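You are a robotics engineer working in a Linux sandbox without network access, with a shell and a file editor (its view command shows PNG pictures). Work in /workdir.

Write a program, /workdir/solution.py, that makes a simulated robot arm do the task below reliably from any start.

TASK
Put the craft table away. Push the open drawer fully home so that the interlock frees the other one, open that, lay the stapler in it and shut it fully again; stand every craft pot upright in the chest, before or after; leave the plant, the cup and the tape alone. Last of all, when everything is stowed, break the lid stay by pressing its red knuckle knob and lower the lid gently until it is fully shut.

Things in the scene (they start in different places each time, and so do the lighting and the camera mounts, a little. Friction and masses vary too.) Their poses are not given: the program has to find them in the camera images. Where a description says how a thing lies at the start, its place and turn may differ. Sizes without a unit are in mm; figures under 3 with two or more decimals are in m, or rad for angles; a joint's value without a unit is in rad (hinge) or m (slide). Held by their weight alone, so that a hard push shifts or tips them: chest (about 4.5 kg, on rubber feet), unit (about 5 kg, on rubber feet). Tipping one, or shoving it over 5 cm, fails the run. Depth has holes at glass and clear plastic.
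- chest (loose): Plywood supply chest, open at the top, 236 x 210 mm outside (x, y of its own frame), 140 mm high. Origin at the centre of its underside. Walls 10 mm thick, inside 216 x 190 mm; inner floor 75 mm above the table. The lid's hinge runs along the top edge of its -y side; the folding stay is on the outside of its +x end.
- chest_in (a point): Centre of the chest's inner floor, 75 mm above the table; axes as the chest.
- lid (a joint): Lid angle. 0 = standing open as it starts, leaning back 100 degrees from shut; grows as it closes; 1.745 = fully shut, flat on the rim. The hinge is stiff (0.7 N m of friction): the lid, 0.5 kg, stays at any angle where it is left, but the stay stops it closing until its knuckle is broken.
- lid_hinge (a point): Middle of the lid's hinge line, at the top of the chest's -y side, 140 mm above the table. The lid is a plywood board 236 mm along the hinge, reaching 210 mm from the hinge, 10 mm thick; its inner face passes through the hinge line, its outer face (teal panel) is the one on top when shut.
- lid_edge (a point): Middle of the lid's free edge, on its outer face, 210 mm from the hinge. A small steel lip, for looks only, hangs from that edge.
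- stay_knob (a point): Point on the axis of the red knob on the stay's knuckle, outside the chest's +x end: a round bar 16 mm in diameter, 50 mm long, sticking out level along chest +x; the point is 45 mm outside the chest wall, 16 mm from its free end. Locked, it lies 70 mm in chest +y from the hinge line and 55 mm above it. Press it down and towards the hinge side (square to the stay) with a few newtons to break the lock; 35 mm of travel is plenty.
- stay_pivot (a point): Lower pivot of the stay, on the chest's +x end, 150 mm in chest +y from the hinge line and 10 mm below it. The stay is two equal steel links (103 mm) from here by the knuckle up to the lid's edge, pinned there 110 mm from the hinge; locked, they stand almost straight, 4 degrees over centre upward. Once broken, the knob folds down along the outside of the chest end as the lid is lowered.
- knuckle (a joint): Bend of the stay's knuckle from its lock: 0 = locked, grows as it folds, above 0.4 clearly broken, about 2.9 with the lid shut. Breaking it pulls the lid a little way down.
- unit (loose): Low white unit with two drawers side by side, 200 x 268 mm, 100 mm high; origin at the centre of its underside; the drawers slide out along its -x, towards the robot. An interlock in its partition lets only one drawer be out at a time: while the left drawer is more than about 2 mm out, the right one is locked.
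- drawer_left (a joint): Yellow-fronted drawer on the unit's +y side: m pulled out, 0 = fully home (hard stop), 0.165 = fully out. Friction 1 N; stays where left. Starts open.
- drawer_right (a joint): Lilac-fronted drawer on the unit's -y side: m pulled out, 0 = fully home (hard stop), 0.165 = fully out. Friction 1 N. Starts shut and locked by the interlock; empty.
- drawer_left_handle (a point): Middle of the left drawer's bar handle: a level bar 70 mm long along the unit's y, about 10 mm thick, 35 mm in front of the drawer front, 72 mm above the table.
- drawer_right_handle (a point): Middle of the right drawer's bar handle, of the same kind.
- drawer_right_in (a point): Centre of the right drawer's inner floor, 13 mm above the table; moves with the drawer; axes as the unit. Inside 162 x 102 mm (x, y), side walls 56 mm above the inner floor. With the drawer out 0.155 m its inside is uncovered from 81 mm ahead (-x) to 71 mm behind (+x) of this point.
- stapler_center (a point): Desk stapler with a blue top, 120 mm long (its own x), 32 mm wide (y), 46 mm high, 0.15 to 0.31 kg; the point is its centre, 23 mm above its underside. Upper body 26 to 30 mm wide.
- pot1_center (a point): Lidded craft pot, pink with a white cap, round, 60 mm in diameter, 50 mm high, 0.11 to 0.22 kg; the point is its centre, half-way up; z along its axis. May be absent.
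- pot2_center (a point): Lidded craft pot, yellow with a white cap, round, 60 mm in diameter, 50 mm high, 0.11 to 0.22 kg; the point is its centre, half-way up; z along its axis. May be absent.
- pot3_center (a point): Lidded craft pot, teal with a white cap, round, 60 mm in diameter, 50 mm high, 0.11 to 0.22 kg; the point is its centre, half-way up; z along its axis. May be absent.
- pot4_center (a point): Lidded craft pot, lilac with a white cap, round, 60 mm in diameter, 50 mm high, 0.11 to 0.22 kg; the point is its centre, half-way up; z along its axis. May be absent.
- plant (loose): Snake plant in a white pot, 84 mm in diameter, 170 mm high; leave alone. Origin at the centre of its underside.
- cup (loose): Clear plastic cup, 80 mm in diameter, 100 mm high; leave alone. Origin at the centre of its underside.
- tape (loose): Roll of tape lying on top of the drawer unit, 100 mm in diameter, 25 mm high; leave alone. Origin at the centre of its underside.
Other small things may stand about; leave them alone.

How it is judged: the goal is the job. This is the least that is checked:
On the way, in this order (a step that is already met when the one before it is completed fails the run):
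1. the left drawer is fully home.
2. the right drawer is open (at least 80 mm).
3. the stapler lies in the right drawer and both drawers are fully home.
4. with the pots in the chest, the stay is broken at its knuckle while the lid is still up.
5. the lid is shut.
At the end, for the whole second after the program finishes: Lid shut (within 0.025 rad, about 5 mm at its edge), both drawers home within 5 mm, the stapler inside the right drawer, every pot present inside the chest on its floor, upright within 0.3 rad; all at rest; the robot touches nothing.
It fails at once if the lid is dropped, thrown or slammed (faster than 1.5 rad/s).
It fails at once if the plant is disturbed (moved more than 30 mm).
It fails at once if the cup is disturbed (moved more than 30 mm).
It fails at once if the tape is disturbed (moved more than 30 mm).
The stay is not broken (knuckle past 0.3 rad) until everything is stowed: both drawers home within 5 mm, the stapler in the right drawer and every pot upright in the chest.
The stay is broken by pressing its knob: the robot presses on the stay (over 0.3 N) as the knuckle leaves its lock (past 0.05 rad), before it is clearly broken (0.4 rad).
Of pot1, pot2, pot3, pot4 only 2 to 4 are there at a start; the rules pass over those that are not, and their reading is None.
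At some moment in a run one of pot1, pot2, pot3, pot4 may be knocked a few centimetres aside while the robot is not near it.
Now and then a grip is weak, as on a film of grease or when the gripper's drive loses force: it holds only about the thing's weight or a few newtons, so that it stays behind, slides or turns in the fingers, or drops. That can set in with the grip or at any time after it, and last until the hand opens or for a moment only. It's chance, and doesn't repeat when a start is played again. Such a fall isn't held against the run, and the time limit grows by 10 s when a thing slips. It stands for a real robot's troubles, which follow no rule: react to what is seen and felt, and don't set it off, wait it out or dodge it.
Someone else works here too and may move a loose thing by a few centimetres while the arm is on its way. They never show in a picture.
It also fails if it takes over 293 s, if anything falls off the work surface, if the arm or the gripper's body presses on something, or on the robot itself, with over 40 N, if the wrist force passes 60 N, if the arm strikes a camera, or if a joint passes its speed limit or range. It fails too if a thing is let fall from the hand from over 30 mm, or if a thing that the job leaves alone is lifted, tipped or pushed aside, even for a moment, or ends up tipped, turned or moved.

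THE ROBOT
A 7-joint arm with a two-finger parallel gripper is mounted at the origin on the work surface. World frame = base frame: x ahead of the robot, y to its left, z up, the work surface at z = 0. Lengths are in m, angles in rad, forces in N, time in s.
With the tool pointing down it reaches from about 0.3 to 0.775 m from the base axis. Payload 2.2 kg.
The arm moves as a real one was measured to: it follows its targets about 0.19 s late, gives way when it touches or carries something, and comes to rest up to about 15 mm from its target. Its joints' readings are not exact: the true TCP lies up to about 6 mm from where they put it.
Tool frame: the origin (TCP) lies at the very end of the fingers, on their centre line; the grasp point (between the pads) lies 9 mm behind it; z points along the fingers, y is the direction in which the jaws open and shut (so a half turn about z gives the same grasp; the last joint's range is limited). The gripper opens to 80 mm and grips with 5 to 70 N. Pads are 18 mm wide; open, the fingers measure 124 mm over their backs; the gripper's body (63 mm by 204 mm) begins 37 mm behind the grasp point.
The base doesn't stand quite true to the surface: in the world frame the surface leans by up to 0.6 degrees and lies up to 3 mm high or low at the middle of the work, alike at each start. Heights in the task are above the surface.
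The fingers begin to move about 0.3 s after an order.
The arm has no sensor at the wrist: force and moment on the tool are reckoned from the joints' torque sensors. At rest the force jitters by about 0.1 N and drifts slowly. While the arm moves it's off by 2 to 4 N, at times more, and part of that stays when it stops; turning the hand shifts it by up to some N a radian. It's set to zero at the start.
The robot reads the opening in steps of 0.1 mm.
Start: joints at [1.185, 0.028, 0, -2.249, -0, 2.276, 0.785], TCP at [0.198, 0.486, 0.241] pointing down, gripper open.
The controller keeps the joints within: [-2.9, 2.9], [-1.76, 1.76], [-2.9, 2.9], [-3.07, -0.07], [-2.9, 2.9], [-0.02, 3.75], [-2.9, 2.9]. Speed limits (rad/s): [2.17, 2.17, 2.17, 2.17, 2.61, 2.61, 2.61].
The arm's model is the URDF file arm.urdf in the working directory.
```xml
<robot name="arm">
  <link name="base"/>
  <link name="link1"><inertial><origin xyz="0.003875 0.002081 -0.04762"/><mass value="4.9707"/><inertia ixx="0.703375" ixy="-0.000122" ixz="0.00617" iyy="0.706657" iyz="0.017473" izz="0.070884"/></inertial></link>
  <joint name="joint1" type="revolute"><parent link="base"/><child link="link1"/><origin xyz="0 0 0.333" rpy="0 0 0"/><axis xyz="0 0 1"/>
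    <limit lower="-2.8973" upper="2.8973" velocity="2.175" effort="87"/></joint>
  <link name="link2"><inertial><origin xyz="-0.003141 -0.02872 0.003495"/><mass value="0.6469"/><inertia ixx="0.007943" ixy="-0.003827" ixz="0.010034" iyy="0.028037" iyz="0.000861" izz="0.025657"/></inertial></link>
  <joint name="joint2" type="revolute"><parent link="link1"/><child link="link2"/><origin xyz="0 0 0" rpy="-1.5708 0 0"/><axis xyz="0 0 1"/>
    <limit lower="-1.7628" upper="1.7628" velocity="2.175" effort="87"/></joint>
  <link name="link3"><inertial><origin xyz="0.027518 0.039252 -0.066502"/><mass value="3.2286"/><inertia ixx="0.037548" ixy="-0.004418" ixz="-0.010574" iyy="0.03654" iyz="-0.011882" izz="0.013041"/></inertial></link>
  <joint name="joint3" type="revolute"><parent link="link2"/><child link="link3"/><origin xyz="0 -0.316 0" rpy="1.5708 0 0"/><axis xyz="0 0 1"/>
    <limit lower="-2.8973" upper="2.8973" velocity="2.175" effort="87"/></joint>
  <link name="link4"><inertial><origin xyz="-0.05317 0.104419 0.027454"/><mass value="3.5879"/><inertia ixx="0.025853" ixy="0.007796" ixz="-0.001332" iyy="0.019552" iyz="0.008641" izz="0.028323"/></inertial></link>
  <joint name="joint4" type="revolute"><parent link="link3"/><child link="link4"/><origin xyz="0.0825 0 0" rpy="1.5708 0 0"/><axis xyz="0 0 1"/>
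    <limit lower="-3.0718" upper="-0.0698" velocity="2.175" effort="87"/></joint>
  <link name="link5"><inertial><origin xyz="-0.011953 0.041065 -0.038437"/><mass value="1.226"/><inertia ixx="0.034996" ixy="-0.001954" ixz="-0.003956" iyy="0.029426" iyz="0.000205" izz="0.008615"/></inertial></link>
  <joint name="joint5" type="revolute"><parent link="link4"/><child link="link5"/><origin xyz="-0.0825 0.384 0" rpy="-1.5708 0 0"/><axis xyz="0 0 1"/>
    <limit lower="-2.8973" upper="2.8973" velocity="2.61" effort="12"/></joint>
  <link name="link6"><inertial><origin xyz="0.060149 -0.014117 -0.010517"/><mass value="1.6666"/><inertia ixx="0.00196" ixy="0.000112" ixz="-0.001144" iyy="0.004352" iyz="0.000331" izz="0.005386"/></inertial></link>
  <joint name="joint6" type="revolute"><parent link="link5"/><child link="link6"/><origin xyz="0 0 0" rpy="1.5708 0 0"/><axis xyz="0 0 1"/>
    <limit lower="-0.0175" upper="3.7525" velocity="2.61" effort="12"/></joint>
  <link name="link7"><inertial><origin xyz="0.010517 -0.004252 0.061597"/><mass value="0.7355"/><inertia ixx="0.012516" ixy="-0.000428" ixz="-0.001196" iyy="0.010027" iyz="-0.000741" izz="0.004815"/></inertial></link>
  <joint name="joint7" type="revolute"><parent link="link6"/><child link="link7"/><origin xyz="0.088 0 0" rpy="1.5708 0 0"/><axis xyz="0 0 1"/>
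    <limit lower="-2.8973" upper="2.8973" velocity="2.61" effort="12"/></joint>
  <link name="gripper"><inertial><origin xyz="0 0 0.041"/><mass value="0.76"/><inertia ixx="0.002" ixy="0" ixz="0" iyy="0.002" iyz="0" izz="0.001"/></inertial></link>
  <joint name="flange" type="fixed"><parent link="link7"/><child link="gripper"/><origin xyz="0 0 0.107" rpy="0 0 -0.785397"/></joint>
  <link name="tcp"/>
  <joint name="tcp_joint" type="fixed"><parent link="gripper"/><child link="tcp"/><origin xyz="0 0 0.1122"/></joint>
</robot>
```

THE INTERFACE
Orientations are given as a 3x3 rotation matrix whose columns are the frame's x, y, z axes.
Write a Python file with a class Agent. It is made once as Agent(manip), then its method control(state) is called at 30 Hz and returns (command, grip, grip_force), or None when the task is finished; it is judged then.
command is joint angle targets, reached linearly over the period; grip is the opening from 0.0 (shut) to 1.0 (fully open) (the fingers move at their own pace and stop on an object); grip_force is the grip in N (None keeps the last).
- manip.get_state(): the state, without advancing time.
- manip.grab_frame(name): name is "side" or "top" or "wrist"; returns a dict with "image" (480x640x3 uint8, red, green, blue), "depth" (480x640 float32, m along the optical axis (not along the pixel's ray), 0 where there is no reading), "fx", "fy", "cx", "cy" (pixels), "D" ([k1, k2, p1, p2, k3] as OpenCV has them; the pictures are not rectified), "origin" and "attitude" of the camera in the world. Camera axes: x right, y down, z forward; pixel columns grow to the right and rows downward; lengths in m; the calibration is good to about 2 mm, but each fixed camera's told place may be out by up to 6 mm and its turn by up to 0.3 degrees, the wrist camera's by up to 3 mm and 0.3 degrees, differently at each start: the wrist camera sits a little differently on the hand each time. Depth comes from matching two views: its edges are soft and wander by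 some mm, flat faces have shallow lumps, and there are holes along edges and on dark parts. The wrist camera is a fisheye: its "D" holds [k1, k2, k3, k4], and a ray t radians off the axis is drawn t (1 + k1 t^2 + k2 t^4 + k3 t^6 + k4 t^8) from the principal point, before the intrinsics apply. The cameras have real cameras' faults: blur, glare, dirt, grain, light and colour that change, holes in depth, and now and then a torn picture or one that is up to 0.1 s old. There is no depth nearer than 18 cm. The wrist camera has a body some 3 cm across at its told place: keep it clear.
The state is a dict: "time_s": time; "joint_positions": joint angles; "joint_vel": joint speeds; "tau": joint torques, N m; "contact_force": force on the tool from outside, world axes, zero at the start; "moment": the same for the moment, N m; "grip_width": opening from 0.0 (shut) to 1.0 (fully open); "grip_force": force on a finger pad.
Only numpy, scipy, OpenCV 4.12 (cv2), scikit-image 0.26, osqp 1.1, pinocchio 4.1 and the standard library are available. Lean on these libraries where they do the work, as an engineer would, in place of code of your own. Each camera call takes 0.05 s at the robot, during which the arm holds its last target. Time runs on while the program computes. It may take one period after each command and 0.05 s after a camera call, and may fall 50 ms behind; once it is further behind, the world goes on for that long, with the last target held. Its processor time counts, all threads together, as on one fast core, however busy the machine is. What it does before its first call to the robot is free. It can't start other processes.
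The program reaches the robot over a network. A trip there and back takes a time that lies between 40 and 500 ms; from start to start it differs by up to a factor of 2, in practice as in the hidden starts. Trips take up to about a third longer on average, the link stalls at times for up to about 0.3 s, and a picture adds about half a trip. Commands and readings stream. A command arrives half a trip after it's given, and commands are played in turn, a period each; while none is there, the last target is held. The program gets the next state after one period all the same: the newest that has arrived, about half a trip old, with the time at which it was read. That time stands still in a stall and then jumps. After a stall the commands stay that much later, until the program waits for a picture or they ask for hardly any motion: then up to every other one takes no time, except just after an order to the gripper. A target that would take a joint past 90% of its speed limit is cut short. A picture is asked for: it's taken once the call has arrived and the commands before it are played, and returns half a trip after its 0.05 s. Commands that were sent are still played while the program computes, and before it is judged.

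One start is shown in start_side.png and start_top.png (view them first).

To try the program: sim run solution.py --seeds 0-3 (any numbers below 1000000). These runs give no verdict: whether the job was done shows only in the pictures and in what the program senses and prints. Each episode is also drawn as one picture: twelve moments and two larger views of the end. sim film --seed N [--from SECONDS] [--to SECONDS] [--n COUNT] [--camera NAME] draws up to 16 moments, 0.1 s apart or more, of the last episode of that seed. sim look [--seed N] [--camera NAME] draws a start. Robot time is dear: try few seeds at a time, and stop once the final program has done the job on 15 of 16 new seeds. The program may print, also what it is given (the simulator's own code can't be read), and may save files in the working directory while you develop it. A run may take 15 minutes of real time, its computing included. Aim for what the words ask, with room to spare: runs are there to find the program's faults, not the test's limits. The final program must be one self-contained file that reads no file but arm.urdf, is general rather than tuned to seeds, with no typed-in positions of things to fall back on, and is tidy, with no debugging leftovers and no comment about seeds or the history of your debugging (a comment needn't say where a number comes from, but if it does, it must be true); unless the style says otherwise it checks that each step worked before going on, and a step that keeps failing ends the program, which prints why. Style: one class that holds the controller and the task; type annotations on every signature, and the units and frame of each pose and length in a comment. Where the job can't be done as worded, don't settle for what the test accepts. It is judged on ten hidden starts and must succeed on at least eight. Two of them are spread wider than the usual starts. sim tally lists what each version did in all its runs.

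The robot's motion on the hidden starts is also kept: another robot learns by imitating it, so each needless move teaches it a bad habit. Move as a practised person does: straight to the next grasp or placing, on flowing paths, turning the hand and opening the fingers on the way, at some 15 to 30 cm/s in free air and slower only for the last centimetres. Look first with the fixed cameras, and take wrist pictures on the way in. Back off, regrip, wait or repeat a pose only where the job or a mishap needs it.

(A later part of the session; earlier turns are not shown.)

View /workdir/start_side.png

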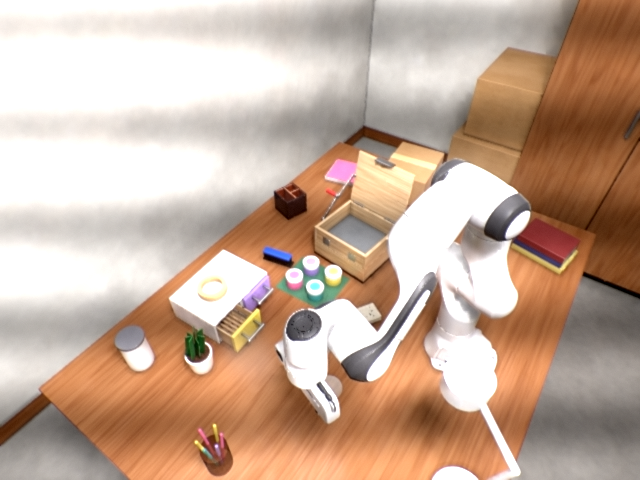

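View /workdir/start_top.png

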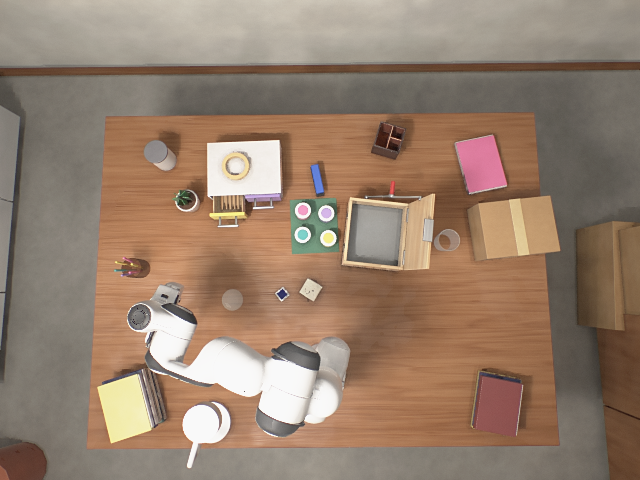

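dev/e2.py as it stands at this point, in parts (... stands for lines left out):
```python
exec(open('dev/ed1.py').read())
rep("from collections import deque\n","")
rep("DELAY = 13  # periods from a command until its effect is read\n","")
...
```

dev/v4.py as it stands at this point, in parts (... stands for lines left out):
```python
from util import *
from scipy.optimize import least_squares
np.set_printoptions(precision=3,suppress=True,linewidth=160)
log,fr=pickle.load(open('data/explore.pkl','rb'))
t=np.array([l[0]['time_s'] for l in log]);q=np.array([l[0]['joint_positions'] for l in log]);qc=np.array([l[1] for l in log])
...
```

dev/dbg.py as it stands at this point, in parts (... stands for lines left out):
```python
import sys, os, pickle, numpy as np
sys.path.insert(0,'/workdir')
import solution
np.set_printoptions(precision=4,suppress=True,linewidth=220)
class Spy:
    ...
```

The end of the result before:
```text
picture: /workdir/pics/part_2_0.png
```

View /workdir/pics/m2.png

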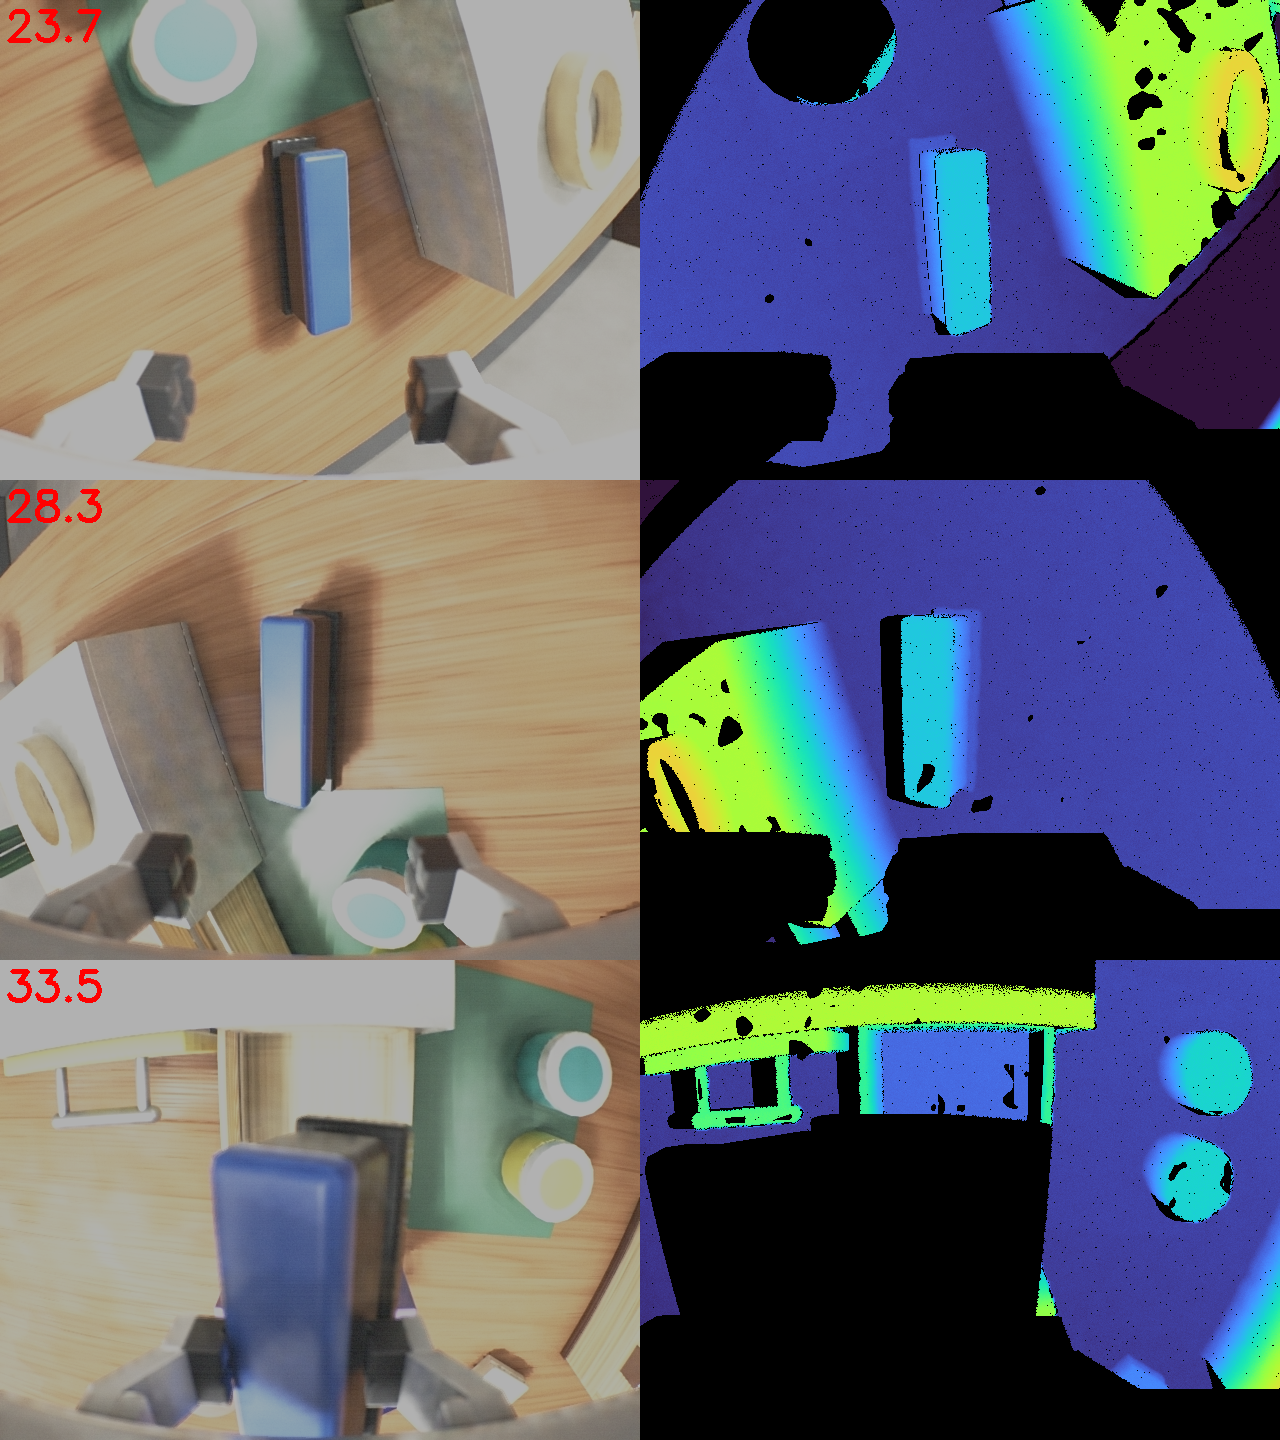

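View /workdir/pics/part_2_0.png

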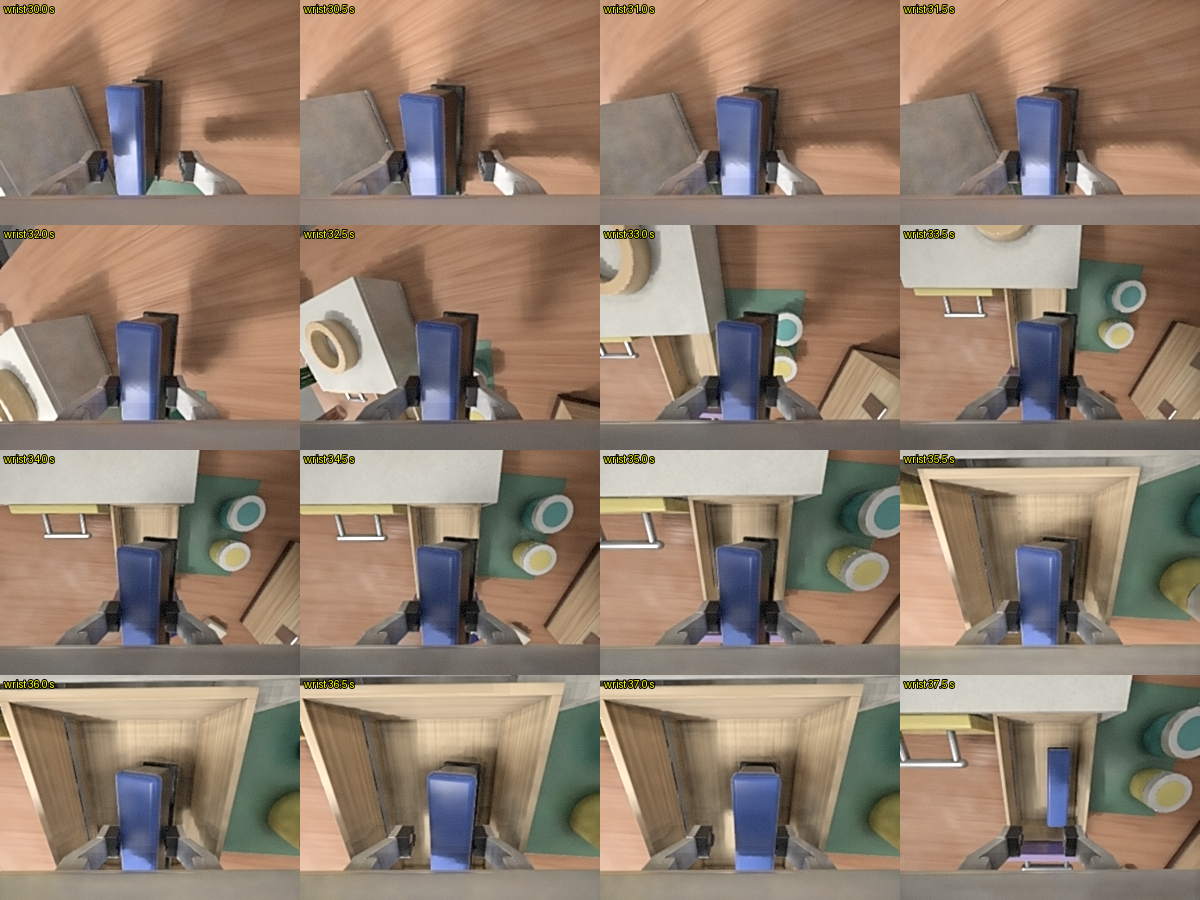

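```bash
cd /workdir; cat > dev/e3.py <<'E'
exec(open('dev/ed1.py').read())
rep("from scipy.spatial","from scipy.optimize import least_squares\nfrom scipy.spatial")
rep("GRIP_FORCE = 35.0","FIRM, LIGHT = 35.0, 7.0  # N, grips for carrying and for letting a thing right itself")
rep("STAPLER_GRASP = 0.023\n","POT_TURN = 0.95  # most that the hand is pitched to right a fallen pot\nSTAPLER_HEIGHT, STAPLER_GRASP, STAPLER_OPENING = 0.046, 0.023, 0.072\n")
rep("[(0.046, [(0, 0, 0.055","[(STAPLER_HEIGHT, [(0, 0, 0.055")
rep("[(0.046, [(0, 0, 0.064","[(STAPLER_HEIGHT, [(0, 0, 0.064")
rep("DRAWER_TRAVEL = 0.165\n","DRAWER_TRAVEL = 0.165\nDRAWER_INSIDE = (DRAWER_X - DRAWER_TRAVEL, RIGHT, 0.081, 0.051)  # of the right one, fully out\n")
rep("HOOK_X, HOOK_Z = -0.127, 0.062  # of the TCP between bar and front, drawer home\n","HANDLE_Z = 0.062  # of the TCP when it works a handle\nPUSH_X, HOOK_X, PULL_X = -0.162, -0.127, -0.132  # of the TCP: on the bar, in the gap, behind the bar\n")
rep("HOOK_Z","HANDLE_Z",0)
rep("CHEST_INSIDE = (0, 0, 0.108, 0.095)","CHEST_OUTSIDE, CHEST_INSIDE = (0, 0, 0.118, 0.105), (0, 0, 0.108, 0.095)")
rep("to_own(self.chest, line), 0, 0, 0.118, 0.105)","to_own(self.chest, line), *CHEST_OUTSIDE)")
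func('roomiest','''def roomiest(poses: list[Array], costs: Vector, width: float, obstacles: Array) -> Array:
    """The cheapest of the poses, each 5 mm of room that the hand lacks adding 1 to its cost."""
    best, lowest = poses[0], np.inf
    for index in np.argsort(costs):
        if costs[index] >= lowest:
            break
        near = obstacles[abs(obstacles[:, :2] - poses[index][:2]).max(axis=1) < 0.25]
        cost = costs[index] + max(0.0, ROOM - clearance(poses[index], width, near)) / 0.005
        if cost < lowest:
            best, lowest = poses[index], cost
    return best


def reachable_yaws(point: Vector, yaw: float, step: float) -> Array:
    """The yaws, whole steps from `yaw`, that the hand can have above a point of the table frame."""
    low, high = (np.arctan2(point[1], point[0]) + np.array(YAW_RANGE) - yaw) / step
    return yaw + step * np.arange(np.ceil(low), np.floor(high) + 1)


''','')
rep('''def clearance(''','''def fit_pot(points: Array) -> tuple[Array, Array, float]:
    """Centre and axis (table frame) of the pot that these points lie on, and their mean misfit."""
    sample = points[::1 + len(points) // 300].astype(float)

    def misfit(guess: Array) -> Array:
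        """Distances from the pot with centre guess[:3] and axis guess[3:]."""
        offsets = sample - guess[:3]
        along = offsets @ guess[3:] / np.linalg.norm(guess[3:])
        across = np.sqrt(np.maximum((offsets ** 2).sum(axis=1) - along ** 2, 0))
        return box_distance(np.c_[across, along], 0, 0, POT_RADIUS, POT_HEIGHT / 2)

    middle = np.r_[sample[:, :2].mean(axis=0), np.percentile(sample[:, 2], 95) - POT_RADIUS]
    axes = [(0, 0, 1), (1, 0, 0), (0, 1, 0), (1, 1, 1), (1, -1, 1), (-1, 1, 1), (-1, -1, 1)]
    fits = [least_squares(misfit, np.r_[middle, 0.03 * np.array(axis)], loss="soft_l1", f_scale=0.002,
                          max_nfev=25) for axis in axes]
    best = min(fits, key=lambda fit: fit.cost)
    return best.x[:3], best.x[3:] / np.linalg.norm(best.x[3:]), float(abs(best.fun).mean())


def cap_direction(view: View, centre: Array, axis: Array) -> Array:
    """`axis` or its opposite (table frame): the one that points to the pot's white cap."""
    axis = axis if axis[2] >= 0 else -axis
    offsets = view["points"].reshape(-1, 3) - centre
    near = abs(offsets).max(axis=1) < 0.045
    along = offsets[near] @ axis
    across = np.linalg.norm(offsets[near] - along[:, None] * axis, axis=1)
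    colours = view["colours"].reshape(-1, 3)[near] + 1.0
    tint = np.ptp(colours, axis=1) / colours.max(axis=1)
    on_pot = (across < POT_RADIUS + 0.003) & (abs(along) < POT_HEIGHT / 2 + 0.004)
    upper, lower = (on_pot & (across > 0.023) & (end * along > 0.018) for end in (1, -1))
    painted = on_pot & ((across < 0.015) | (abs(along) < 0.01))
    if min(upper.sum(), painted.sum()) < 30:
        return axis
    if axis[2] < 0.3 and lower.sum() >= 30:
        return axis if np.median(tint[upper]) < np.median(tint[lower]) else -axis
    return -axis if np.median(tint[upper]) > max(0.13, 0.8 * np.median(tint[painted])) else axis


def clearance(''')
rep("""             ((0, 0, 0.055, 0.055, 0.055), -0.110)]""","""             ((0, 0, 0.055, 0.055, 0.055), -0.110)]""")
rep("        self.held = 0.0  # width of the thing in the hand, 0 for none\n","""        self.grip_force = FIRM
        self.held = 0.0  # width of the thing in the hand, 0 for none
        self.lost: Optional[Array] = None  # [x, y], table frame, near which a thing has gone astray
""")
rep("        self.left_out = self.right_out","        self.stapler_top = (STAPLER_HEIGHT, 0.0)  # height of its middle, and its slope along its x\n        self.lid = LID_OPEN  # from shut\n        self.left_out = self.right_out")
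rep("OPEN, GRIP_FORCE","OPEN, self.grip_force")
rep("""            pressed = pressed + 1 if np.linalg.norm(self.state["contact_force"] - force) > limit else 0""",
"""            drift = 4.0 * np.linalg.norm(pose[3:] - start[3:])  # of the reading as the hand turns
            pressed = pressed + 1 if np.linalg.norm(self.state["contact_force"] - force) > limit + drift else 0""")
rep("""            self.held = 0.0
            raise""","""            self.held, self.lost = 0.0, self.measured()[:2]
            raise""")
rep("""        yield from self.move([backed_off(pose, 0.08), pose], APPROACH""","""        yield from self.release(self.grip, self.grip - 0.01)
        yield from self.move([backed_off(pose, 0.08), pose], APPROACH""")
rep("""        self.grip = 0.0
        yield
""","""        self.grip, self.grip_force = 0.0, FIRM
        yield
""")
rep("""            yield from self.release(OPEN)
""","""            yield from self.release(OPEN, min(self.width() + 0.003, OPEN - 0.002))
""")
func('release','''    def release(self, width: float, enough: float) -> Steps:
        """Opens the fingers to `width` and waits until they are `enough` apart."""
        self.grip, self.held = width, 0.0
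        for _ in range(90):
            if self.width() > enough:
                return
            yield
        raise RuntimeError("the fingers do not open")

    def set_down(self, above: Array, pose: Array) -> Generator[None, None, bool]:
        """Lowers the held thing by way of `above` to `pose` and lets go; True if it sat as expected."""
        yield from self.move([above, pose], APPROACH, 0.04, 0.025, limit=18.0)
        yield from self.settle(0.009)
        self.note('down', pose, self.measured() - pose)
        as_expected = self.measured()[2] < pose[2] + 0.012
        if not as_expected:
            self.grip_force = LIGHT
            yield from self.settle(0.009)
            yield from self.settle(0.009)
            self.grip_force = FIRM
            if self.measured()[2] > pose[2] + 0.025:
                raise RuntimeError("something is in the way below")
        yield from self.release(min(self.width() + 0.011, OPEN), self.width() + 0.003)
        return as_expected

''')
rep("speed, 0.03, 0.022, limit=18.0)","speed, 0.03, 0.028, limit=18.0)")
rep("""        return {"points": points, "heights": points[..., 2].copy(), "noise": noise,
""","""        return {"points": points, "heights": points[..., 2].copy(), "noise": noise,
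                "colours": cv2.remap(frame["image"], lookup, None, cv2.INTER_NEAREST),
""")
i=s.index("        points = views[0][\"points\"].reshape(-1, 3)"); j=s.index("    def see_pots")
s=s[:i]+'''        top = views[0]
        self.clutter = top["points"][self.unexplained(top, True) & (top["heights"] > 0.03)]
        yield

    def unexplained(self, view: View, stapler: bool) -> Array:
        """Marks the pixels that show none of table, unit, chest, upright pots and perhaps stapler."""
        points, height, margin = view["points"], view["heights"] - 1.3 * view["noise"], 1.3 * view["noise"]
        unit, chest = to_own(self.unit, points), to_own(self.chest, points)
        known = (box_distance(unit, *UNIT_TOP[1][0]) < margin) & (height < UNIT_TOP[0])
        for y, out in ((LEFT, self.left_out), (RIGHT, self.right_out)):
            drawer = box_distance(unit, -0.126 - out / 2, y, 0.026 + out / 2, 0.063) < margin
            if y == RIGHT and out == DRAWER_TRAVEL:
                drawer &= (box_distance(unit, *DRAWER_INSIDE) > -margin) | (height < DRAWER_FLOOR)
            known |= drawer & (height < 0.092)
        hollow = (box_distance(chest, *CHEST_INSIDE) < -margin) & (height > CHEST_FLOOR)
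        known |= (box_distance(chest, *CHEST_OUTSIDE) < margin) & (height < CHEST_RIM) & ~hollow
        lid_or_stay = np.minimum(box_distance(chest, 0, -0.128, 0.118, 0.028), box_distance(chest, 0.15, -0.04, 0.032, 0.1))
        known |= (lid_or_stay < margin) & (height > 0.1)
        for own, floor, pots in ((points, 0.0, self.pots), (chest, CHEST_FLOOR, self.stowed)):
            for x, y in pots:
                known |= (np.hypot(own[..., 0] - x, own[..., 1] - y) < POT_RADIUS + margin) & (height < floor + POT_HEIGHT)
        if stapler:
            known |= (box_distance(to_own(self.stapler, points), 0, 0, 0.064, 0.016) < margin) & (height < STAPLER_HEIGHT)
        return ~known & (height > 0.005) & (height < 0.2) & (box_distance(points, *WORK[:2], *WORK_HALF) < 0.05)

    def strays(self, view: View, stapler: bool) -> list[Array]:
        """Points (table frame) of each unexplained thing that was not there at first, nearest first."""
        wrist = view["noise"] < 0.01
        mask = self.unexplained(view, stapler).astype(np.uint8)
        mask = cv2.morphologyEx(mask, cv2.MORPH_OPEN, np.ones((5, 5) if wrist else (3, 3)))
        count, labels = cv2.connectedComponents(mask)
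        sizes = np.bincount(labels.ravel())
        things = [view["points"][labels == k] for k in range(1, count) if sizes[k] > (700 if wrist else 50)]
        things = [points for points in things if np.percentile(points[:, 2], 90) > 0.029
                  and (np.linalg.norm(self.clutter[:, :2] - points[:, :2].mean(axis=0), axis=1) < 0.025).sum() < 10]
        return sorted(things, key=lambda points: np.linalg.norm(points[:, :2].mean(axis=0) - self.lost))

    def search(self, stapler: bool) -> None:
        """Looks for the lost thing with the fixed cameras; `stapler` if that is still on the table."""
        for camera in ("top", "side"):
            for points in self.strays(self.look(camera), stapler):
                middle = np.median(points, axis=0)
                if middle[2] < 0.08 and np.linalg.norm(middle[:2] - self.lost) > 0.03:
                    self.lost = middle[:2].astype(float)
                    return
        raise RuntimeError("it is nowhere to be seen")

'''+s[j:]
rep('''    def see_chest(''','''    def see_drawer(self, view: View, y: float, out: float) -> float:
        """How far the drawer at `y` (unit frame), last `out`, is out now; corrects the unit's place."""
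        guess = np.r_[to_table(self.unit, (HANDLE_X - out, y)), self.unit[2]]
        handle, score = track(view, drawer_shape((0.0, HANDLE_X)), guess, 0.1, 0.0015)
        self.note('handle', handle, score)
        if score < 0.35:
            raise RuntimeError("its handle is not to be seen")
        self.unit = np.r_[to_table(handle, (out - HANDLE_X, -y)), handle[2]]
        self.see_unit(view, [UNIT_TOP] + drawer_shape((-y, 0.0)))
        return max(0.0, HANDLE_X - to_own(self.unit, handle[:2])[0])

    def see_stapler(self, view: View) -> bool:
        """Corrects the stapler's place from a wrist view, however it lies; False if it is not in it."""
        place, score = track(view, STAPLER, self.stapler, 0.6, 0.0015)
        self.note('stapler', place, score)
        if score > 0.65:
            self.stapler, self.stapler_top = place, (STAPLER_HEIGHT, 0.0)
            return True
        self.lost = self.stapler[:2]
        for points in self.strays(view, False):
            (x, y), sides, angle = cv2.minAreaRect(points[:, :2].copy())
            self.note('stray', x, y, sides, angle)
            if max(sides) > 0.08 and min(sides) < 0.07:
                place = np.array([x, y, np.radians(angle) + (sides[1] > sides[0]) * np.pi / 2])
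                along = to_own(place, points)[:, 0]
                rear, front = (np.percentile(points[abs(along - at) < 0.015, 2], 90) for at in (-0.025, 0.025))
                self.stapler, self.stapler_top = place, ((front + rear) / 2, np.arctan2(front - rear, 0.05))
                return True
        return False

    def see_chest(''')
i=s.index("    # ------------------------------------------------------------------- task")
s=s[:i]+'''    # ------------------------------------------------------------------- task

    def task(self) -> Steps:
        """The whole job."""
        yield from self.attempt("finding the things", self.survey)
        yield from self.attempt("shutting the left drawer", self.shut_left_drawer)
        yield from self.stow_pots(self.pots_before_drawer)
        yield from self.attempt("opening the right drawer", self.open_right_drawer)
        yield from self.attempt("stowing the stapler", self.stow_stapler)
        yield from self.attempt("shutting the right drawer", self.shut_right_drawer)
        yield from self.attempt("filling the chest", self.fill_chest)
        yield from self.attempt("breaking the stay", self.break_stay)
        yield from self.attempt("lowering the lid", self.lower_lid)
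        print("The table is put away.")

    def attempt(self, name: str, step: Callable[[], Steps]) -> Steps:
        """Carries out a step, again if it goes wrong, and ends the program if it keeps doing so."""
        for _ in range(TRIES):
            self.note('STEP', name)
            try:
                yield from step()
                return
            except RuntimeError as error:
                print(f"{self.state['time_s']:.1f} s, {name}: {error}")
        raise TimeoutError(f"{name} went wrong {TRIES} times")

    def lifted(self, towards: Array) -> Array:
        """The goal drawn back along the fingers, as far up as the way to the pose `towards` needs."""
        line = np.linspace(self.goal[:2], towards[:2], 20)
        near_chest = box_distance(to_own(self.chest, line), *CHEST_OUTSIDE).min() < 0.05
        height = (0.18 if near_chest else 0.14) + (0.03 if self.held else 0.0)
        rise = max(0.0, min(height, towards[2]) - self.goal[2])
        pose = backed_off(self.goal, min(rise, 0.12))
        return at_height(pose, self.goal[2] + rise)

    def look_from(self, pose: Array, grip: Optional[float] = None,
                  via: Sequence[Array] = ()) -> Generator[None, None, View]:
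        """Lifts clear, swings over and takes a wrist picture on the way down through `pose`.

        From close by it goes straight there.
        """
        way = [self.lifted(pose), *via, backed_off(pose, 0.03), pose]
        close_by = np.linalg.norm(((pose - self.goal) * METRIC)[[0, 1, 3, 4, 5]]) < 0.03
        yield from self.move([pose] if close_by else way, grip=grip)
        for _ in range(2):
            yield
        return self.look("wrist")

    def look_for_lost(self) -> Generator[None, None, View]:
        """Takes a wrist picture of where a thing has gone astray."""
        if box_distance(to_own(self.chest, self.lost), *CHEST_OUTSIDE) < 0:
            return (yield from self.look_from(pose_at(self.chest, (0.0, -0.025, 0.28), np.pi / 2), OPEN))
        yaws = reachable_yaws(self.lost, self.goal[3], 0.4)
        poses = [np.array([*self.lost, 0.23, yaw, 0, 0]) for yaw in yaws]
        pose = roomiest(poses, abs(yaws - self.goal[3]), OPEN, self.obstacles([], False))
        return (yield from self.look_from(pose, OPEN))

    # ---------------------------------------------------------------- drawers

    def shut_left_drawer(self) -> Steps:
        """Pushes the left drawer home by its handle, with the fingers shut."""
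        seen_from_above = self.unit
        view = yield from self.look_from(pose_at(self.unit, (HANDLE_X - self.left_out + 0.01, LEFT - 0.02, 0.215)), 0.0)
        self.left_out = self.see_drawer(view, LEFT, self.left_out)
        self.see_pots(view)
        camera_offset = (self.unit - seen_from_above)[:2]
        if np.linalg.norm(camera_offset) < 0.02:
            self.clutter = self.clutter + np.r_[camera_offset, 0]

        # The hand pushes off the middle, and leans if need be, to keep from what stands beside the unit.
        stroke = self.left_out + 0.025
        passed = to_own(self.unit, self.clutter)
        passed[:, 0] += np.clip(PUSH_X - passed[:, 0], 0, stroke)
        leans = np.linspace(0, 0.2, 3)
        stops = [pose_at(self.unit, (PUSH_X, LEFT - 0.02 - 0.03 * lean, HANDLE_Z)) + lean * np.eye(6)[5] for lean in leans]
        stop = roomiest(stops, leans, 0.0, to_table(self.unit, passed))
        inward = transform(self.unit)[:, 0]
        start = stop - np.r_[stroke * inward, 0, 0, 0]
        try:
            yield from self.push_to_stop([at_height(start, 0.13), start], stop, inward, APPROACH)
        finally:
            short = (stop - self.measured())[:3] @ inward
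            self.left_out = float(np.clip(short, 0, self.left_out))
        self.left_out, self.handle_error = 0.0, float(np.clip(-short, -0.005, 0.005))
        self.goal = stop - np.r_[(short + 0.004) * inward, 0, 0, 0]

    def pots_before_drawer(self) -> list[Array]:
        """The pots that the right drawer would run into."""
        swept = (-0.126 - DRAWER_TRAVEL / 2, RIGHT, 0.026 + DRAWER_TRAVEL / 2, 0.063)
        return [pot for pot in self.pots if box_distance(to_own(self.unit, pot), *swept) < POT_RADIUS + 0.008]

    def open_right_drawer(self) -> Steps:
        """Hooks the shut fingers behind the right handle and draws the drawer out to its stop."""
        way = [at_height(self.goal, 0.125)]
        if np.linalg.norm(to_own(self.unit, self.goal[:3]) - (PUSH_X, LEFT, HANDLE_Z)) > 0.04:
            view = yield from self.look_from(pose_at(self.unit, (HOOK_X - self.right_out, RIGHT, 0.205)), 0.0)
            self.right_out = self.see_drawer(view, RIGHT, self.right_out)
            way = []
        hook = pose_at(self.unit, (HOOK_X + self.handle_error - self.right_out, RIGHT, HANDLE_Z))
        yield from self.move(way + [at_height(hook, 0.135), hook], APPROACH, 0.03, 0.03)
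        yield from self.settle(0.008)
        height = self.measured()[2]
        self.note('hook', self.measured() - hook)
        if height > HANDLE_Z + 0.01:
            self.handle_error += 0.003 if height < 0.085 else -0.003  # on the bar, or on the front
            raise RuntimeError("the fingers did not get behind the handle")
        stop = pose_at(self.unit, (PULL_X + self.handle_error - DRAWER_TRAVEL, RIGHT, HANDLE_Z))
        outward = -transform(self.unit)[:, 0]
        try:
            yield from self.push_to_stop([], stop, outward, APPROACH)
        finally:
            self.goal = self.measured() - np.r_[0.003 * outward, 0, 0, 0]
            short = (stop - self.goal)[:3] @ outward
            if short > 0.01:
                self.right_out = max(0.0, DRAWER_TRAVEL - short)
        self.right_out = DRAWER_TRAVEL

    def stapler_grasp(self) -> Array:
        """A grasp pose across the stapler, leant and shifted aside as little as its neighbours allow."""
        top, slope = self.stapler_top
        poses = []
        for yaw in reachable_yaws(self.stapler, self.stapler[2], np.pi):
            pitch = np.clip(slope, -0.5, 0.5) * np.cos(yaw - self.stapler[2])
            for roll in np.linspace(-0.45, 0.45, 19):
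                point = (0, -0.02 * roll, max(top - STAPLER_HEIGHT + STAPLER_GRASP, 0.012))
                poses.append(np.r_[to_table((*self.stapler[:2], yaw), point), yaw, pitch, roll])
        costs = [4 * abs(pose[5]) + abs(pose[3] - self.unit[2]) for pose in poses]
        return roomiest(poses, costs, STAPLER_OPENING, self.obstacles(self.pots, False))

    def stapler_is_stowed(self) -> bool:
        """Whether the stapler, as last seen, lies flat inside the open drawer."""
        top, slope = self.stapler_top
        ends = to_own(self.unit, to_table(self.stapler, [(-0.05, 0), (0.05, 0)]))
        return top < 0.066 and abs(slope) < 0.12 and box_distance(ends, *DRAWER_INSIDE).max() < 0

    def stow_stapler(self) -> Steps:
        """Picks the stapler up, from wherever it has got to, and lays it in the open drawer."""
        if not self.held:
            if self.lost is None:
                view = yield from self.look_from(backed_off(self.stapler_grasp(), 0.14), STAPLER_OPENING)
            else:
                view = yield from self.look_for_lost()
                self.stapler = np.r_[self.lost, self.stapler[2]]
            self.see_pots(view)
            if not self.see_stapler(view):
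                self.search(False)
                raise RuntimeError("it lies somewhere else")
            self.lost = None
            if self.stapler_is_stowed():
                return
            grasp = self.stapler_grasp()
            self.note('grasp', grasp)
            yield from self.grasp(grasp, 0.02, 0.055)
        down = pose_at(self.unit, (DRAWER_INSIDE[0] - 0.004, RIGHT, DRAWER_FLOOR + STAPLER_GRASP))
        beside_unit = to_own(self.unit, self.goal[:2])[0] > -0.1
        round_corner = [pose_at(self.unit, (-0.15, -0.18, 0.19))] if beside_unit else []
        self.see_unit((yield from self.look_from(at_height(down, 0.21), via=round_corner)), unit_shape(DRAWER_TRAVEL))
        down = pose_at(self.unit, (DRAWER_INSIDE[0] - 0.004, RIGHT, DRAWER_FLOOR + STAPLER_GRASP))
        if not (yield from self.set_down(at_height(down, 0.13), down)):
            self.lost = down[:2]
            raise RuntimeError("it may not lie flat")

    def shut_right_drawer(self) -> Steps:
        """Pushes the right drawer home by its handle; after a jam it first sees to the stapler."""
        if self.right_out < DRAWER_TRAVEL:
            yield from self.open_right_drawer()
            self.lost = to_table(self.unit, DRAWER_INSIDE[:2])
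            yield from self.attempt("stowing the stapler", self.stow_stapler)
        stop = pose_at(self.unit, (PUSH_X + self.handle_error, RIGHT, HANDLE_Z))
        inward = transform(self.unit)[:, 0]
        start = stop - np.r_[(DRAWER_TRAVEL + 0.02) * inward, 0, 0, 0]
        way = [at_height(self.goal, max(self.goal[2], 0.135)), at_height(start, 0.135), start]
        yield from self.move(way, blend=0.045, grip=0.0)
        try:
            yield from self.push_to_stop([], stop, inward, APPROACH)
        finally:
            self.right_out = float(np.clip((stop - self.measured())[:3] @ inward, 0, DRAWER_TRAVEL))
            self.goal = stop - np.r_[(self.right_out + 0.004) * inward, 0, 0, 0]
        if self.right_out > 0.004:
            raise RuntimeError("it is not fully home")
        self.right_out, self.stapler = 0.0, self.unit

    # ------------------------------------------------------------------- pots

    def stow_pots(self, choose: Callable[[], list[Array]]) -> Steps:
        """Stands the pots that `choose` lists in the chest, and any that goes astray meanwhile."""
        for _ in range(4 * TRIES):
            if self.lost is None and not choose():
                return
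            yield from self.attempt("stowing a pot", lambda: self.stow_pot(choose))
        raise TimeoutError("the pots keep going astray")

    def pot_grasp(self, pot: Array, wanted_yaw: float) -> Array:
        """A grasp pose with room on the pot at [x, y] (table frame), turned little from a yaw."""
        yaws = reachable_yaws(pot, wanted_yaw, 0.1)
        poses = [np.array([*pot, POT_GRASP, yaw, 0, 0]) for yaw in yaws]
        others = [other for other in self.pots if other is not pot]
        return roomiest(poses, 0.5 * abs(yaws - wanted_yaw), OPEN, self.obstacles(others, True))

    def free_spot(self) -> Array:
        """Where the next pot goes: [x, y, yaw of the hand], chest frame; a usual spot if one is free."""
        xy, yaw, room = self.spots[:, :2], self.spots[:, 2], np.minimum(self.spots[:, 3], 0.008)
        for pot in self.stowed:
            dx, dy = (pot - xy).T
            seen_from_hand = np.c_[dx * np.cos(yaw) + dy * np.sin(yaw), dy * np.cos(yaw) - dx * np.sin(yaw)]
            to_fingers = box_distance(seen_from_hand, 0, 0, FINGER, POT_RADIUS + 0.015) - POT_RADIUS
            room = np.min([room, to_fingers, np.hypot(dx, dy) - 2 * POT_RADIUS], axis=0)
        unusual = [np.linalg.norm(xy - spot[:2], axis=1) + 0.02 * abs(yaw - spot[2]) + 0.012 * rank
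                   for rank, spot in enumerate(SPOTS)]
        return self.spots[np.argmin(np.min(unusual, axis=0) - 50 * room), :3]

    def stow_pot(self, choose: Callable[[], list[Array]]) -> Steps:
        """Stands the nearest of the pots that `choose` lists in the chest; a lost one comes first."""
        for _ in range(2 * TRIES):
            if self.lost is not None:
                yield from self.recover_pot()
        if self.lost is not None:
            raise TimeoutError("a fallen pot cannot be righted")
        if not self.held:
            if not choose():
                return
            yield from self.pick_pot(min(choose(), key=lambda pot: np.linalg.norm(pot - self.goal[:2])))
        # The picture is taken from where the camera, which is ahead of the pot, sees the far wall.
        x, y, yaw = self.free_spot()
        ahead, aside = to_own((0, 0, yaw), (x, y))
        overview = to_table((0, 0, yaw), (np.clip(ahead, 0.012, 0.03), aside, 0.24))
        self.see_chest((yield from self.look_from(pose_at(self.chest, overview, yaw))))
        x, y, yaw = self.free_spot()
        down = pose_at(self.chest, (x, y, CHEST_FLOOR + POT_GRASP), yaw)
        try:
            as_expected = yield from self.set_down(at_height(down, 0.195), down)
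        except RuntimeError:
            if self.held:  # step back, so that the top camera sees what is in the way
                aside = pose_at(self.chest, (x, 0.24, 0.21), yaw)
                yield from self.move([self.lifted(aside), aside])
                self.glance_at_chest()
            raise
        if as_expected:
            self.stowed.append(np.array([x, y]))
        else:
            self.lost = down[:2]

    def pick_pot(self, pot: Array) -> Steps:
        """Takes hold of the upright pot last seen at [x, y] (table frame)."""
        if abs(self.goal[2] - 0.23) > 0.01 or np.linalg.norm(pot - self.goal[:2]) > 0.06:
            wanted_yaw = self.chest[2] + self.free_spot()[2]
            self.see_pots((yield from self.look_from(at_height(self.pot_grasp(pot, wanted_yaw), 0.17), OPEN)))
        near = [other for other in self.pots if np.linalg.norm(other - pot) < 0.08]
        if not near:
            self.lost = pot
            raise RuntimeError("it is not where it was")
        pot = min(near, key=lambda other: np.linalg.norm(other - pot))
        grasp = self.pot_grasp(pot, self.goal[3])
        self.note('grasp', grasp)
        yield from self.grasp(grasp, 0.05, 0.068, self.glance_at_chest)
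        self.pots = [other for other in self.pots if other is not pot]

    def recover_pot(self) -> Steps:
        """Looks where a pot went astray, and turns it a stage towards upright if it has fallen over."""
        self.grip_force = FIRM
        if self.held:
            yield from self.lay_pot(0.0, 0.0, 0.0)
        view = yield from self.look_for_lost()
        self.see_pots(view)
        self.see_stowed(view, self.chest)
        up = np.array([0, 0, 1.0])
        self.pots = [pot for pot in self.pots if cap_direction(view, np.r_[pot, POT_HEIGHT / 2], up)[2] > 0]
        self.stowed = [pot for pot in self.stowed
                       if cap_direction(view, to_table(self.chest, np.r_[pot, CHEST_FLOOR + POT_HEIGHT / 2]), up)[2] > 0]
        for points in self.strays(view, True):
            centre, axis, misfit = fit_pot(points)
            self.note('fallen', len(points), centre, cap_direction(view, centre, axis), misfit)
            if misfit < 0.002:
                yield from self.right_pot(centre, cap_direction(view, centre, axis))
                return
        if len(self.pots) + len(self.stowed) < self.pot_count:
            self.search(True)
        else:
            self.lost = None

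    def right_pot(self, centre: Array, cap: Array) -> Steps:
        """Grips a fallen pot from above and lays it down turned; both vectors are in the table frame.

        Gripped across, it is swung about the jaws. Where there is only room to grip its flat ends,
        it is just moved into the open.
        """
        tilt, heading = np.arccos(cap[2]), np.arctan2(cap[1], cap[0])
        yaws = reachable_yaws(centre, heading, np.pi / 16)
        across, endwise = abs(np.sin(yaws - heading)) * np.sin(tilt), abs(np.cos(yaws - heading))
        costs = np.minimum(6 * across, 1 + 6 * endwise + 20 * abs(cap[2])) + 0.2 * abs(yaws - self.goal[3])
        poses = [np.array([*centre[:2], centre[2] - 0.003, yaw, 0, 0]) for yaw in yaws]
        stowed = [outline(pot_shape(CHEST_FLOOR), (*to_table(self.chest, pot), 0)) for pot in self.stowed]
        grasp = roomiest(poses, costs, 0.074, np.vstack([self.obstacles(self.pots, True), *stowed]))
        self.note('grasp', grasp)
        self.lost, self.grip = centre[:2], 0.074
        yield from self.grasp(grasp, 0.045, 0.072)
        ahead = np.cos(grasp[3] - heading)
        if abs(np.sin(grasp[3] - heading)) * np.sin(tilt) > 0.7:
            yield from self.lay_pot(0.0, tilt, 0.003)
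        else:
            turn = min(tilt, POT_TURN)
            yield from self.lay_pot(turn * np.sign(ahead), tilt - turn, 0.003)

    def lay_pot(self, pitch: float, tilt: float, depth: float) -> Steps:
        """Sets the held pot down in the open with the hand at `pitch`, which leaves the pot at `tilt`.

        The TCP is `depth` beyond the pot's centre.
        """
        height = POT_RADIUS * np.sin(tilt) + POT_HEIGHT / 2 * abs(np.cos(tilt)) - depth * np.cos(pitch)
        obstacles = self.obstacles(self.pots, True)
        poses, costs = [], []
        # Far enough out for the fingers to point away from the base.
        for radius, bearing in itertools.product(np.linspace(0.5, 0.68, 7), np.linspace(-0.5, 0.5, 21)):
            point = radius * np.array([np.cos(bearing), np.sin(bearing)])
            inside = min(box_distance(to_own(self.chest, point), *CHEST_OUTSIDE),
                         box_distance(to_own(self.unit, point), *UNIT_TOP[1][0])) < 0
            room = np.linalg.norm(obstacles[:, :2] - point, axis=1).min()
            if room > 0.05 and not inside:
                for swing in (0.0, -0.4, -0.8, 0.4 * (pitch >= 0)):
                    poses.append(np.array([*point, height, bearing + swing + np.pi * (pitch < 0), pitch, 0]))
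                    costs.append(abs(swing) + np.linalg.norm(point - self.goal[:2]) - 20 * min(room, 0.12))
        if not poses:
            raise RuntimeError("there is no room to lay it down")
        down = roomiest(poses, costs, OPEN, obstacles)
        self.lost = down[:2]
        above = at_height(down, 0.2)
        yield from self.move([self.lifted(at_height(down, 0.21)), above])
        yield from self.set_down(at_height(down, 0.1), down)
        yield from self.release(OPEN, OPEN - 0.005)

    def fill_chest(self) -> Steps:
        """Stows the remaining pots and makes sure that all of them stand in the chest."""
        yield from self.stow_pots(lambda: self.pots)
        self.see_chest((yield from self.look_from(pose_at(self.chest, (0.05, -0.02, 0.26), np.pi / 2), 0.0)))
        self.pots = find_pots([self.look("top")], 0.0, WORK, WORK_HALF, [], 0.004)
        if self.pots:
            raise RuntimeError("a pot is still on the table")
        if len(self.stowed) < self.pot_count:
            self.lost = self.chest[:2]
            raise RuntimeError("a pot is missing")

    # ------------------------------------------------------------ stay and lid

    def break_stay(self) -> Steps:
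        """Presses the knob with the shut fingertips along its arc about the lower pivot."""
        locked = np.arctan2(KNOB[2] - STAY_PIVOT[2], STAY_PIVOT[1] - KNOB[1])  # slope of the lower link

        def pressing(travel: float) -> Array:
            """The pose that holds the knob `travel` along its arc."""
            slope = locked - travel / STAY_LINK
            knob = STAY_PIVOT + STAY_LINK * np.array([0, -np.cos(slope), np.sin(slope)])
            return backed_off(pose_at(self.chest, knob, np.pi / 2, -0.5), KNOB_RADIUS)

        way = [backed_off(pressing(0.0), 0.05), pressing(0.0), pressing(0.02), pressing(0.043)]
        yield from self.move(way, APPROACH, 0.03, 0.052)
        yield from self.settle(0.014)
        self.note('pressed', self.measured() - self.goal)
        yield from self.move([backed_off(self.goal, 0.07), pose_at(self.chest, (0.12, -0.02, 0.33), np.pi / 2)])
        yield
        view = self.look("wrist")
        self.see_chest(view)
        points = to_own(self.chest, view["points"][::2, ::2].reshape(-1, 3))
        knob = points[(box_distance(points, KNOB[0], KNOB[1], 0.014, 0.045) < 0) & (points[:, 2] > 0.1)]
        self.note('knob', len(knob), np.percentile(knob[:, 2], 80) if len(knob) else 0)
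        if len(knob) < 20 or np.percentile(knob[:, 2], 80) > KNOB[2] + KNOB_RADIUS - 0.018:
            raise RuntimeError("the knuckle is not seen to be broken")

    def lower_lid(self) -> Steps:
        """Reaches over the lid and leads it down with the fingertips on its outer face."""

        def leading(opening: float) -> Array:
            """The pose that touches the lid when it is that far open."""
            return pose_at(self.chest, lid_point(opening, 0.187, LID_THICKNESS) - [0, FINGER, 0], np.pi / 2)

        behind = leading(self.lid + 0.06)
        over = max(behind[2] + 0.06, self.goal[2])
        rising = at_height(0.7 * self.goal + 0.3 * behind, over)
        yield from self.move([rising, at_height(behind, over), behind], blend=0.035)
        arc = [leading(opening) for opening in np.arange(self.lid, 0.08, -0.1)]
        yield from self.push_to_stop(arc, leading(0.0), np.array([0, 0, -1.0]), 0.1)
        self.lid = 0.1
        yield from self.move([pose_at(self.chest, (0, 0.03, 0.27), np.pi / 2)])
        yield from self.settle(0.02)
        points = to_own(self.chest, self.look("wrist")["points"][::2, ::2].reshape(-1, 3))
        edge = points[(box_distance(points, 0, 0.08, 0.1, 0.012) < 0) & (points[:, 2] > 0.1)]
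        self.note('lid', len(edge), np.median(edge[:, 2]))
        if len(edge) < 20 or np.median(edge[:, 2]) > CHEST_RIM + LID_THICKNESS + 0.003:
            raise RuntimeError("the lid is not seen to be shut")
'''
rep("""        except RuntimeError as error:
            print(f"Giving up""","""        except TimeoutError as error:
            print(f"Giving up""")
open('dev/work.py','w').write(s)
E
python3 dev/e3.py; sed -i "s/^import solution/sys.path.insert(0,'\/workdir\/dev'); import work as solution/" dev/dbg.py
cat > dev/t1.py <<'E'
from util import *
import work as W, sys, time
np.set_printoptions(precision=3,suppress=True,linewidth=200)
class M:
    def get_state(s): return pickle.load(open('data/start00.pkl','rb'))['state']
    def grab_frame(s,n): return s.f[n] if isinstance(s.f,dict) and n in s.f else s.f
m=M(); t=time.time(); A=W.Agent(m); print('init',time.time()-t)
def restore(st):
    for k,v in st.items(): setattr(A,k,v)
if __name__=='__main__':
  for r in (0,1):
    T,F=load(r)
    for n,t,f,st in F:
        if n!='wrist': continue
        restore(st); m.f=f; v=A.look('wrist')
        for p in W.find_pots([v],0,(*A.goal[:2],0),(.2,.2),[],.003):
            o=v['points'].reshape(-1,3)-np.r_[p,.05]; d=np.hypot(o[:,0],o[:,1]); c=v['colours'].reshape(-1,3)+1.; ti=np.ptp(c,axis=1)/c.max(1); top=abs(o[:,2])<.005
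            pts=v['points'].reshape(-1,3)[(d<.036)&(o[:,2]>-.04)]; t0=time.process_time(); ft=W.fit_pot(pts)
            print(r,'%.1f'%t,p,np.array([np.median(ti[top&(d>a)&(d<a+.003)]) for a in np.arange(.009,.028,.003)]),W.cap_direction(v,np.r_[p,.025],np.array([0,0,1.])),ft[0],ft[1],'%.4f %.2f'%(ft[2],time.process_time()-t0))
E
OMP_NUM_THREADS=1 python3 dev/t1.py
```

```text
init 7.897260904312134
0 31.3 [0.433 0.074] [0.26  0.259 0.257 0.151 0.065 0.065 0.064] [0. 0. 1.] [0.434 0.072 0.025] [0.    0.002 1.   ] 0.0004 0.64
0 40.8 [ 0.444 -0.011] [0.401 0.397 0.393 0.225 0.053 0.055 0.054] [0. 0. 1.] [ 0.445 -0.012  0.025] [ 0.002 -0.     1.   ] 0.0004 0.33
1 2.4 [0.502 0.158] [0.067 0.068 0.067 0.034 0.    0.    0.006] [0. 0. 1.] [0.502 0.155 0.025] [-0.002  0.003  1.   ] 0.0004 0.31
1 6.8 [0.583 0.057] [0.277 0.275 0.256 0.114 0.    0.    0.   ] [0. 0. 1.] [0.584 0.055 0.025] [-0.003  0.001 -1.   ] 0.0004 0.26
1 6.8 [0.507 0.156] [0.006 0.    0.    0.    0.    0.    0.   ] [0. 0. 1.] [0.507 0.153 0.025] [0.004 0.001 1.   ] 0.0004 0.22
1 16.9 [0.502 0.061] [0.197 0.197 0.185 0.039 0.    0.    0.006] [0. 0. 1.] [0.502 0.058 0.025] [0.001 0.    1.   ] 0.0004 0.20
1 16.9 [0.582 0.06 ] [0.345 0.345 0.339 0.121 0.    0.    0.011] [0. 0. 1.] [0.582 0.057 0.025] [0.002 0.    1.   ] 0.0004 0.23
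1 33.5 [0.581 0.059] [0.377 0.378 0.364 0.145 0.011 0.011 0.039] [0. 0. 1.] [0.582 0.056 0.025] [0.004 0.004 1.   ] 0.0004 0.24
1 33.5 [0.502 0.06 ] [0.185 0.185 0.169 0.039 0.    0.    0.011] [0. 0. 1.] [0.501 0.057 0.025] [-0.    -0.002  1.   ] 0.0004 0.22
1 41.8 [0.506 0.057] [0.034 0.039 0.034 0.006 0.    0.    0.   ] [0. 0. 1.] [0.506 0.055 0.025] [ 0.003 -0.001  1.   ] 0.0004 0.23
1 41.8 [0.585 0.056] [0.208 0.208 0.199 0.045 0.    0.    0.   ] [0. 0. 1.] [0.588 0.054 0.025] [ 0.001 -0.001  1.   ] 0.0005 0.22
1 50.7 [0.586 0.058] [0.185 0.185 0.18  0.039 0.    0.    0.   ] [0. 0. 1.] [0.586 0.056 0.025] [-0.001  0.001  1.   ] 0.0004 0.24
```

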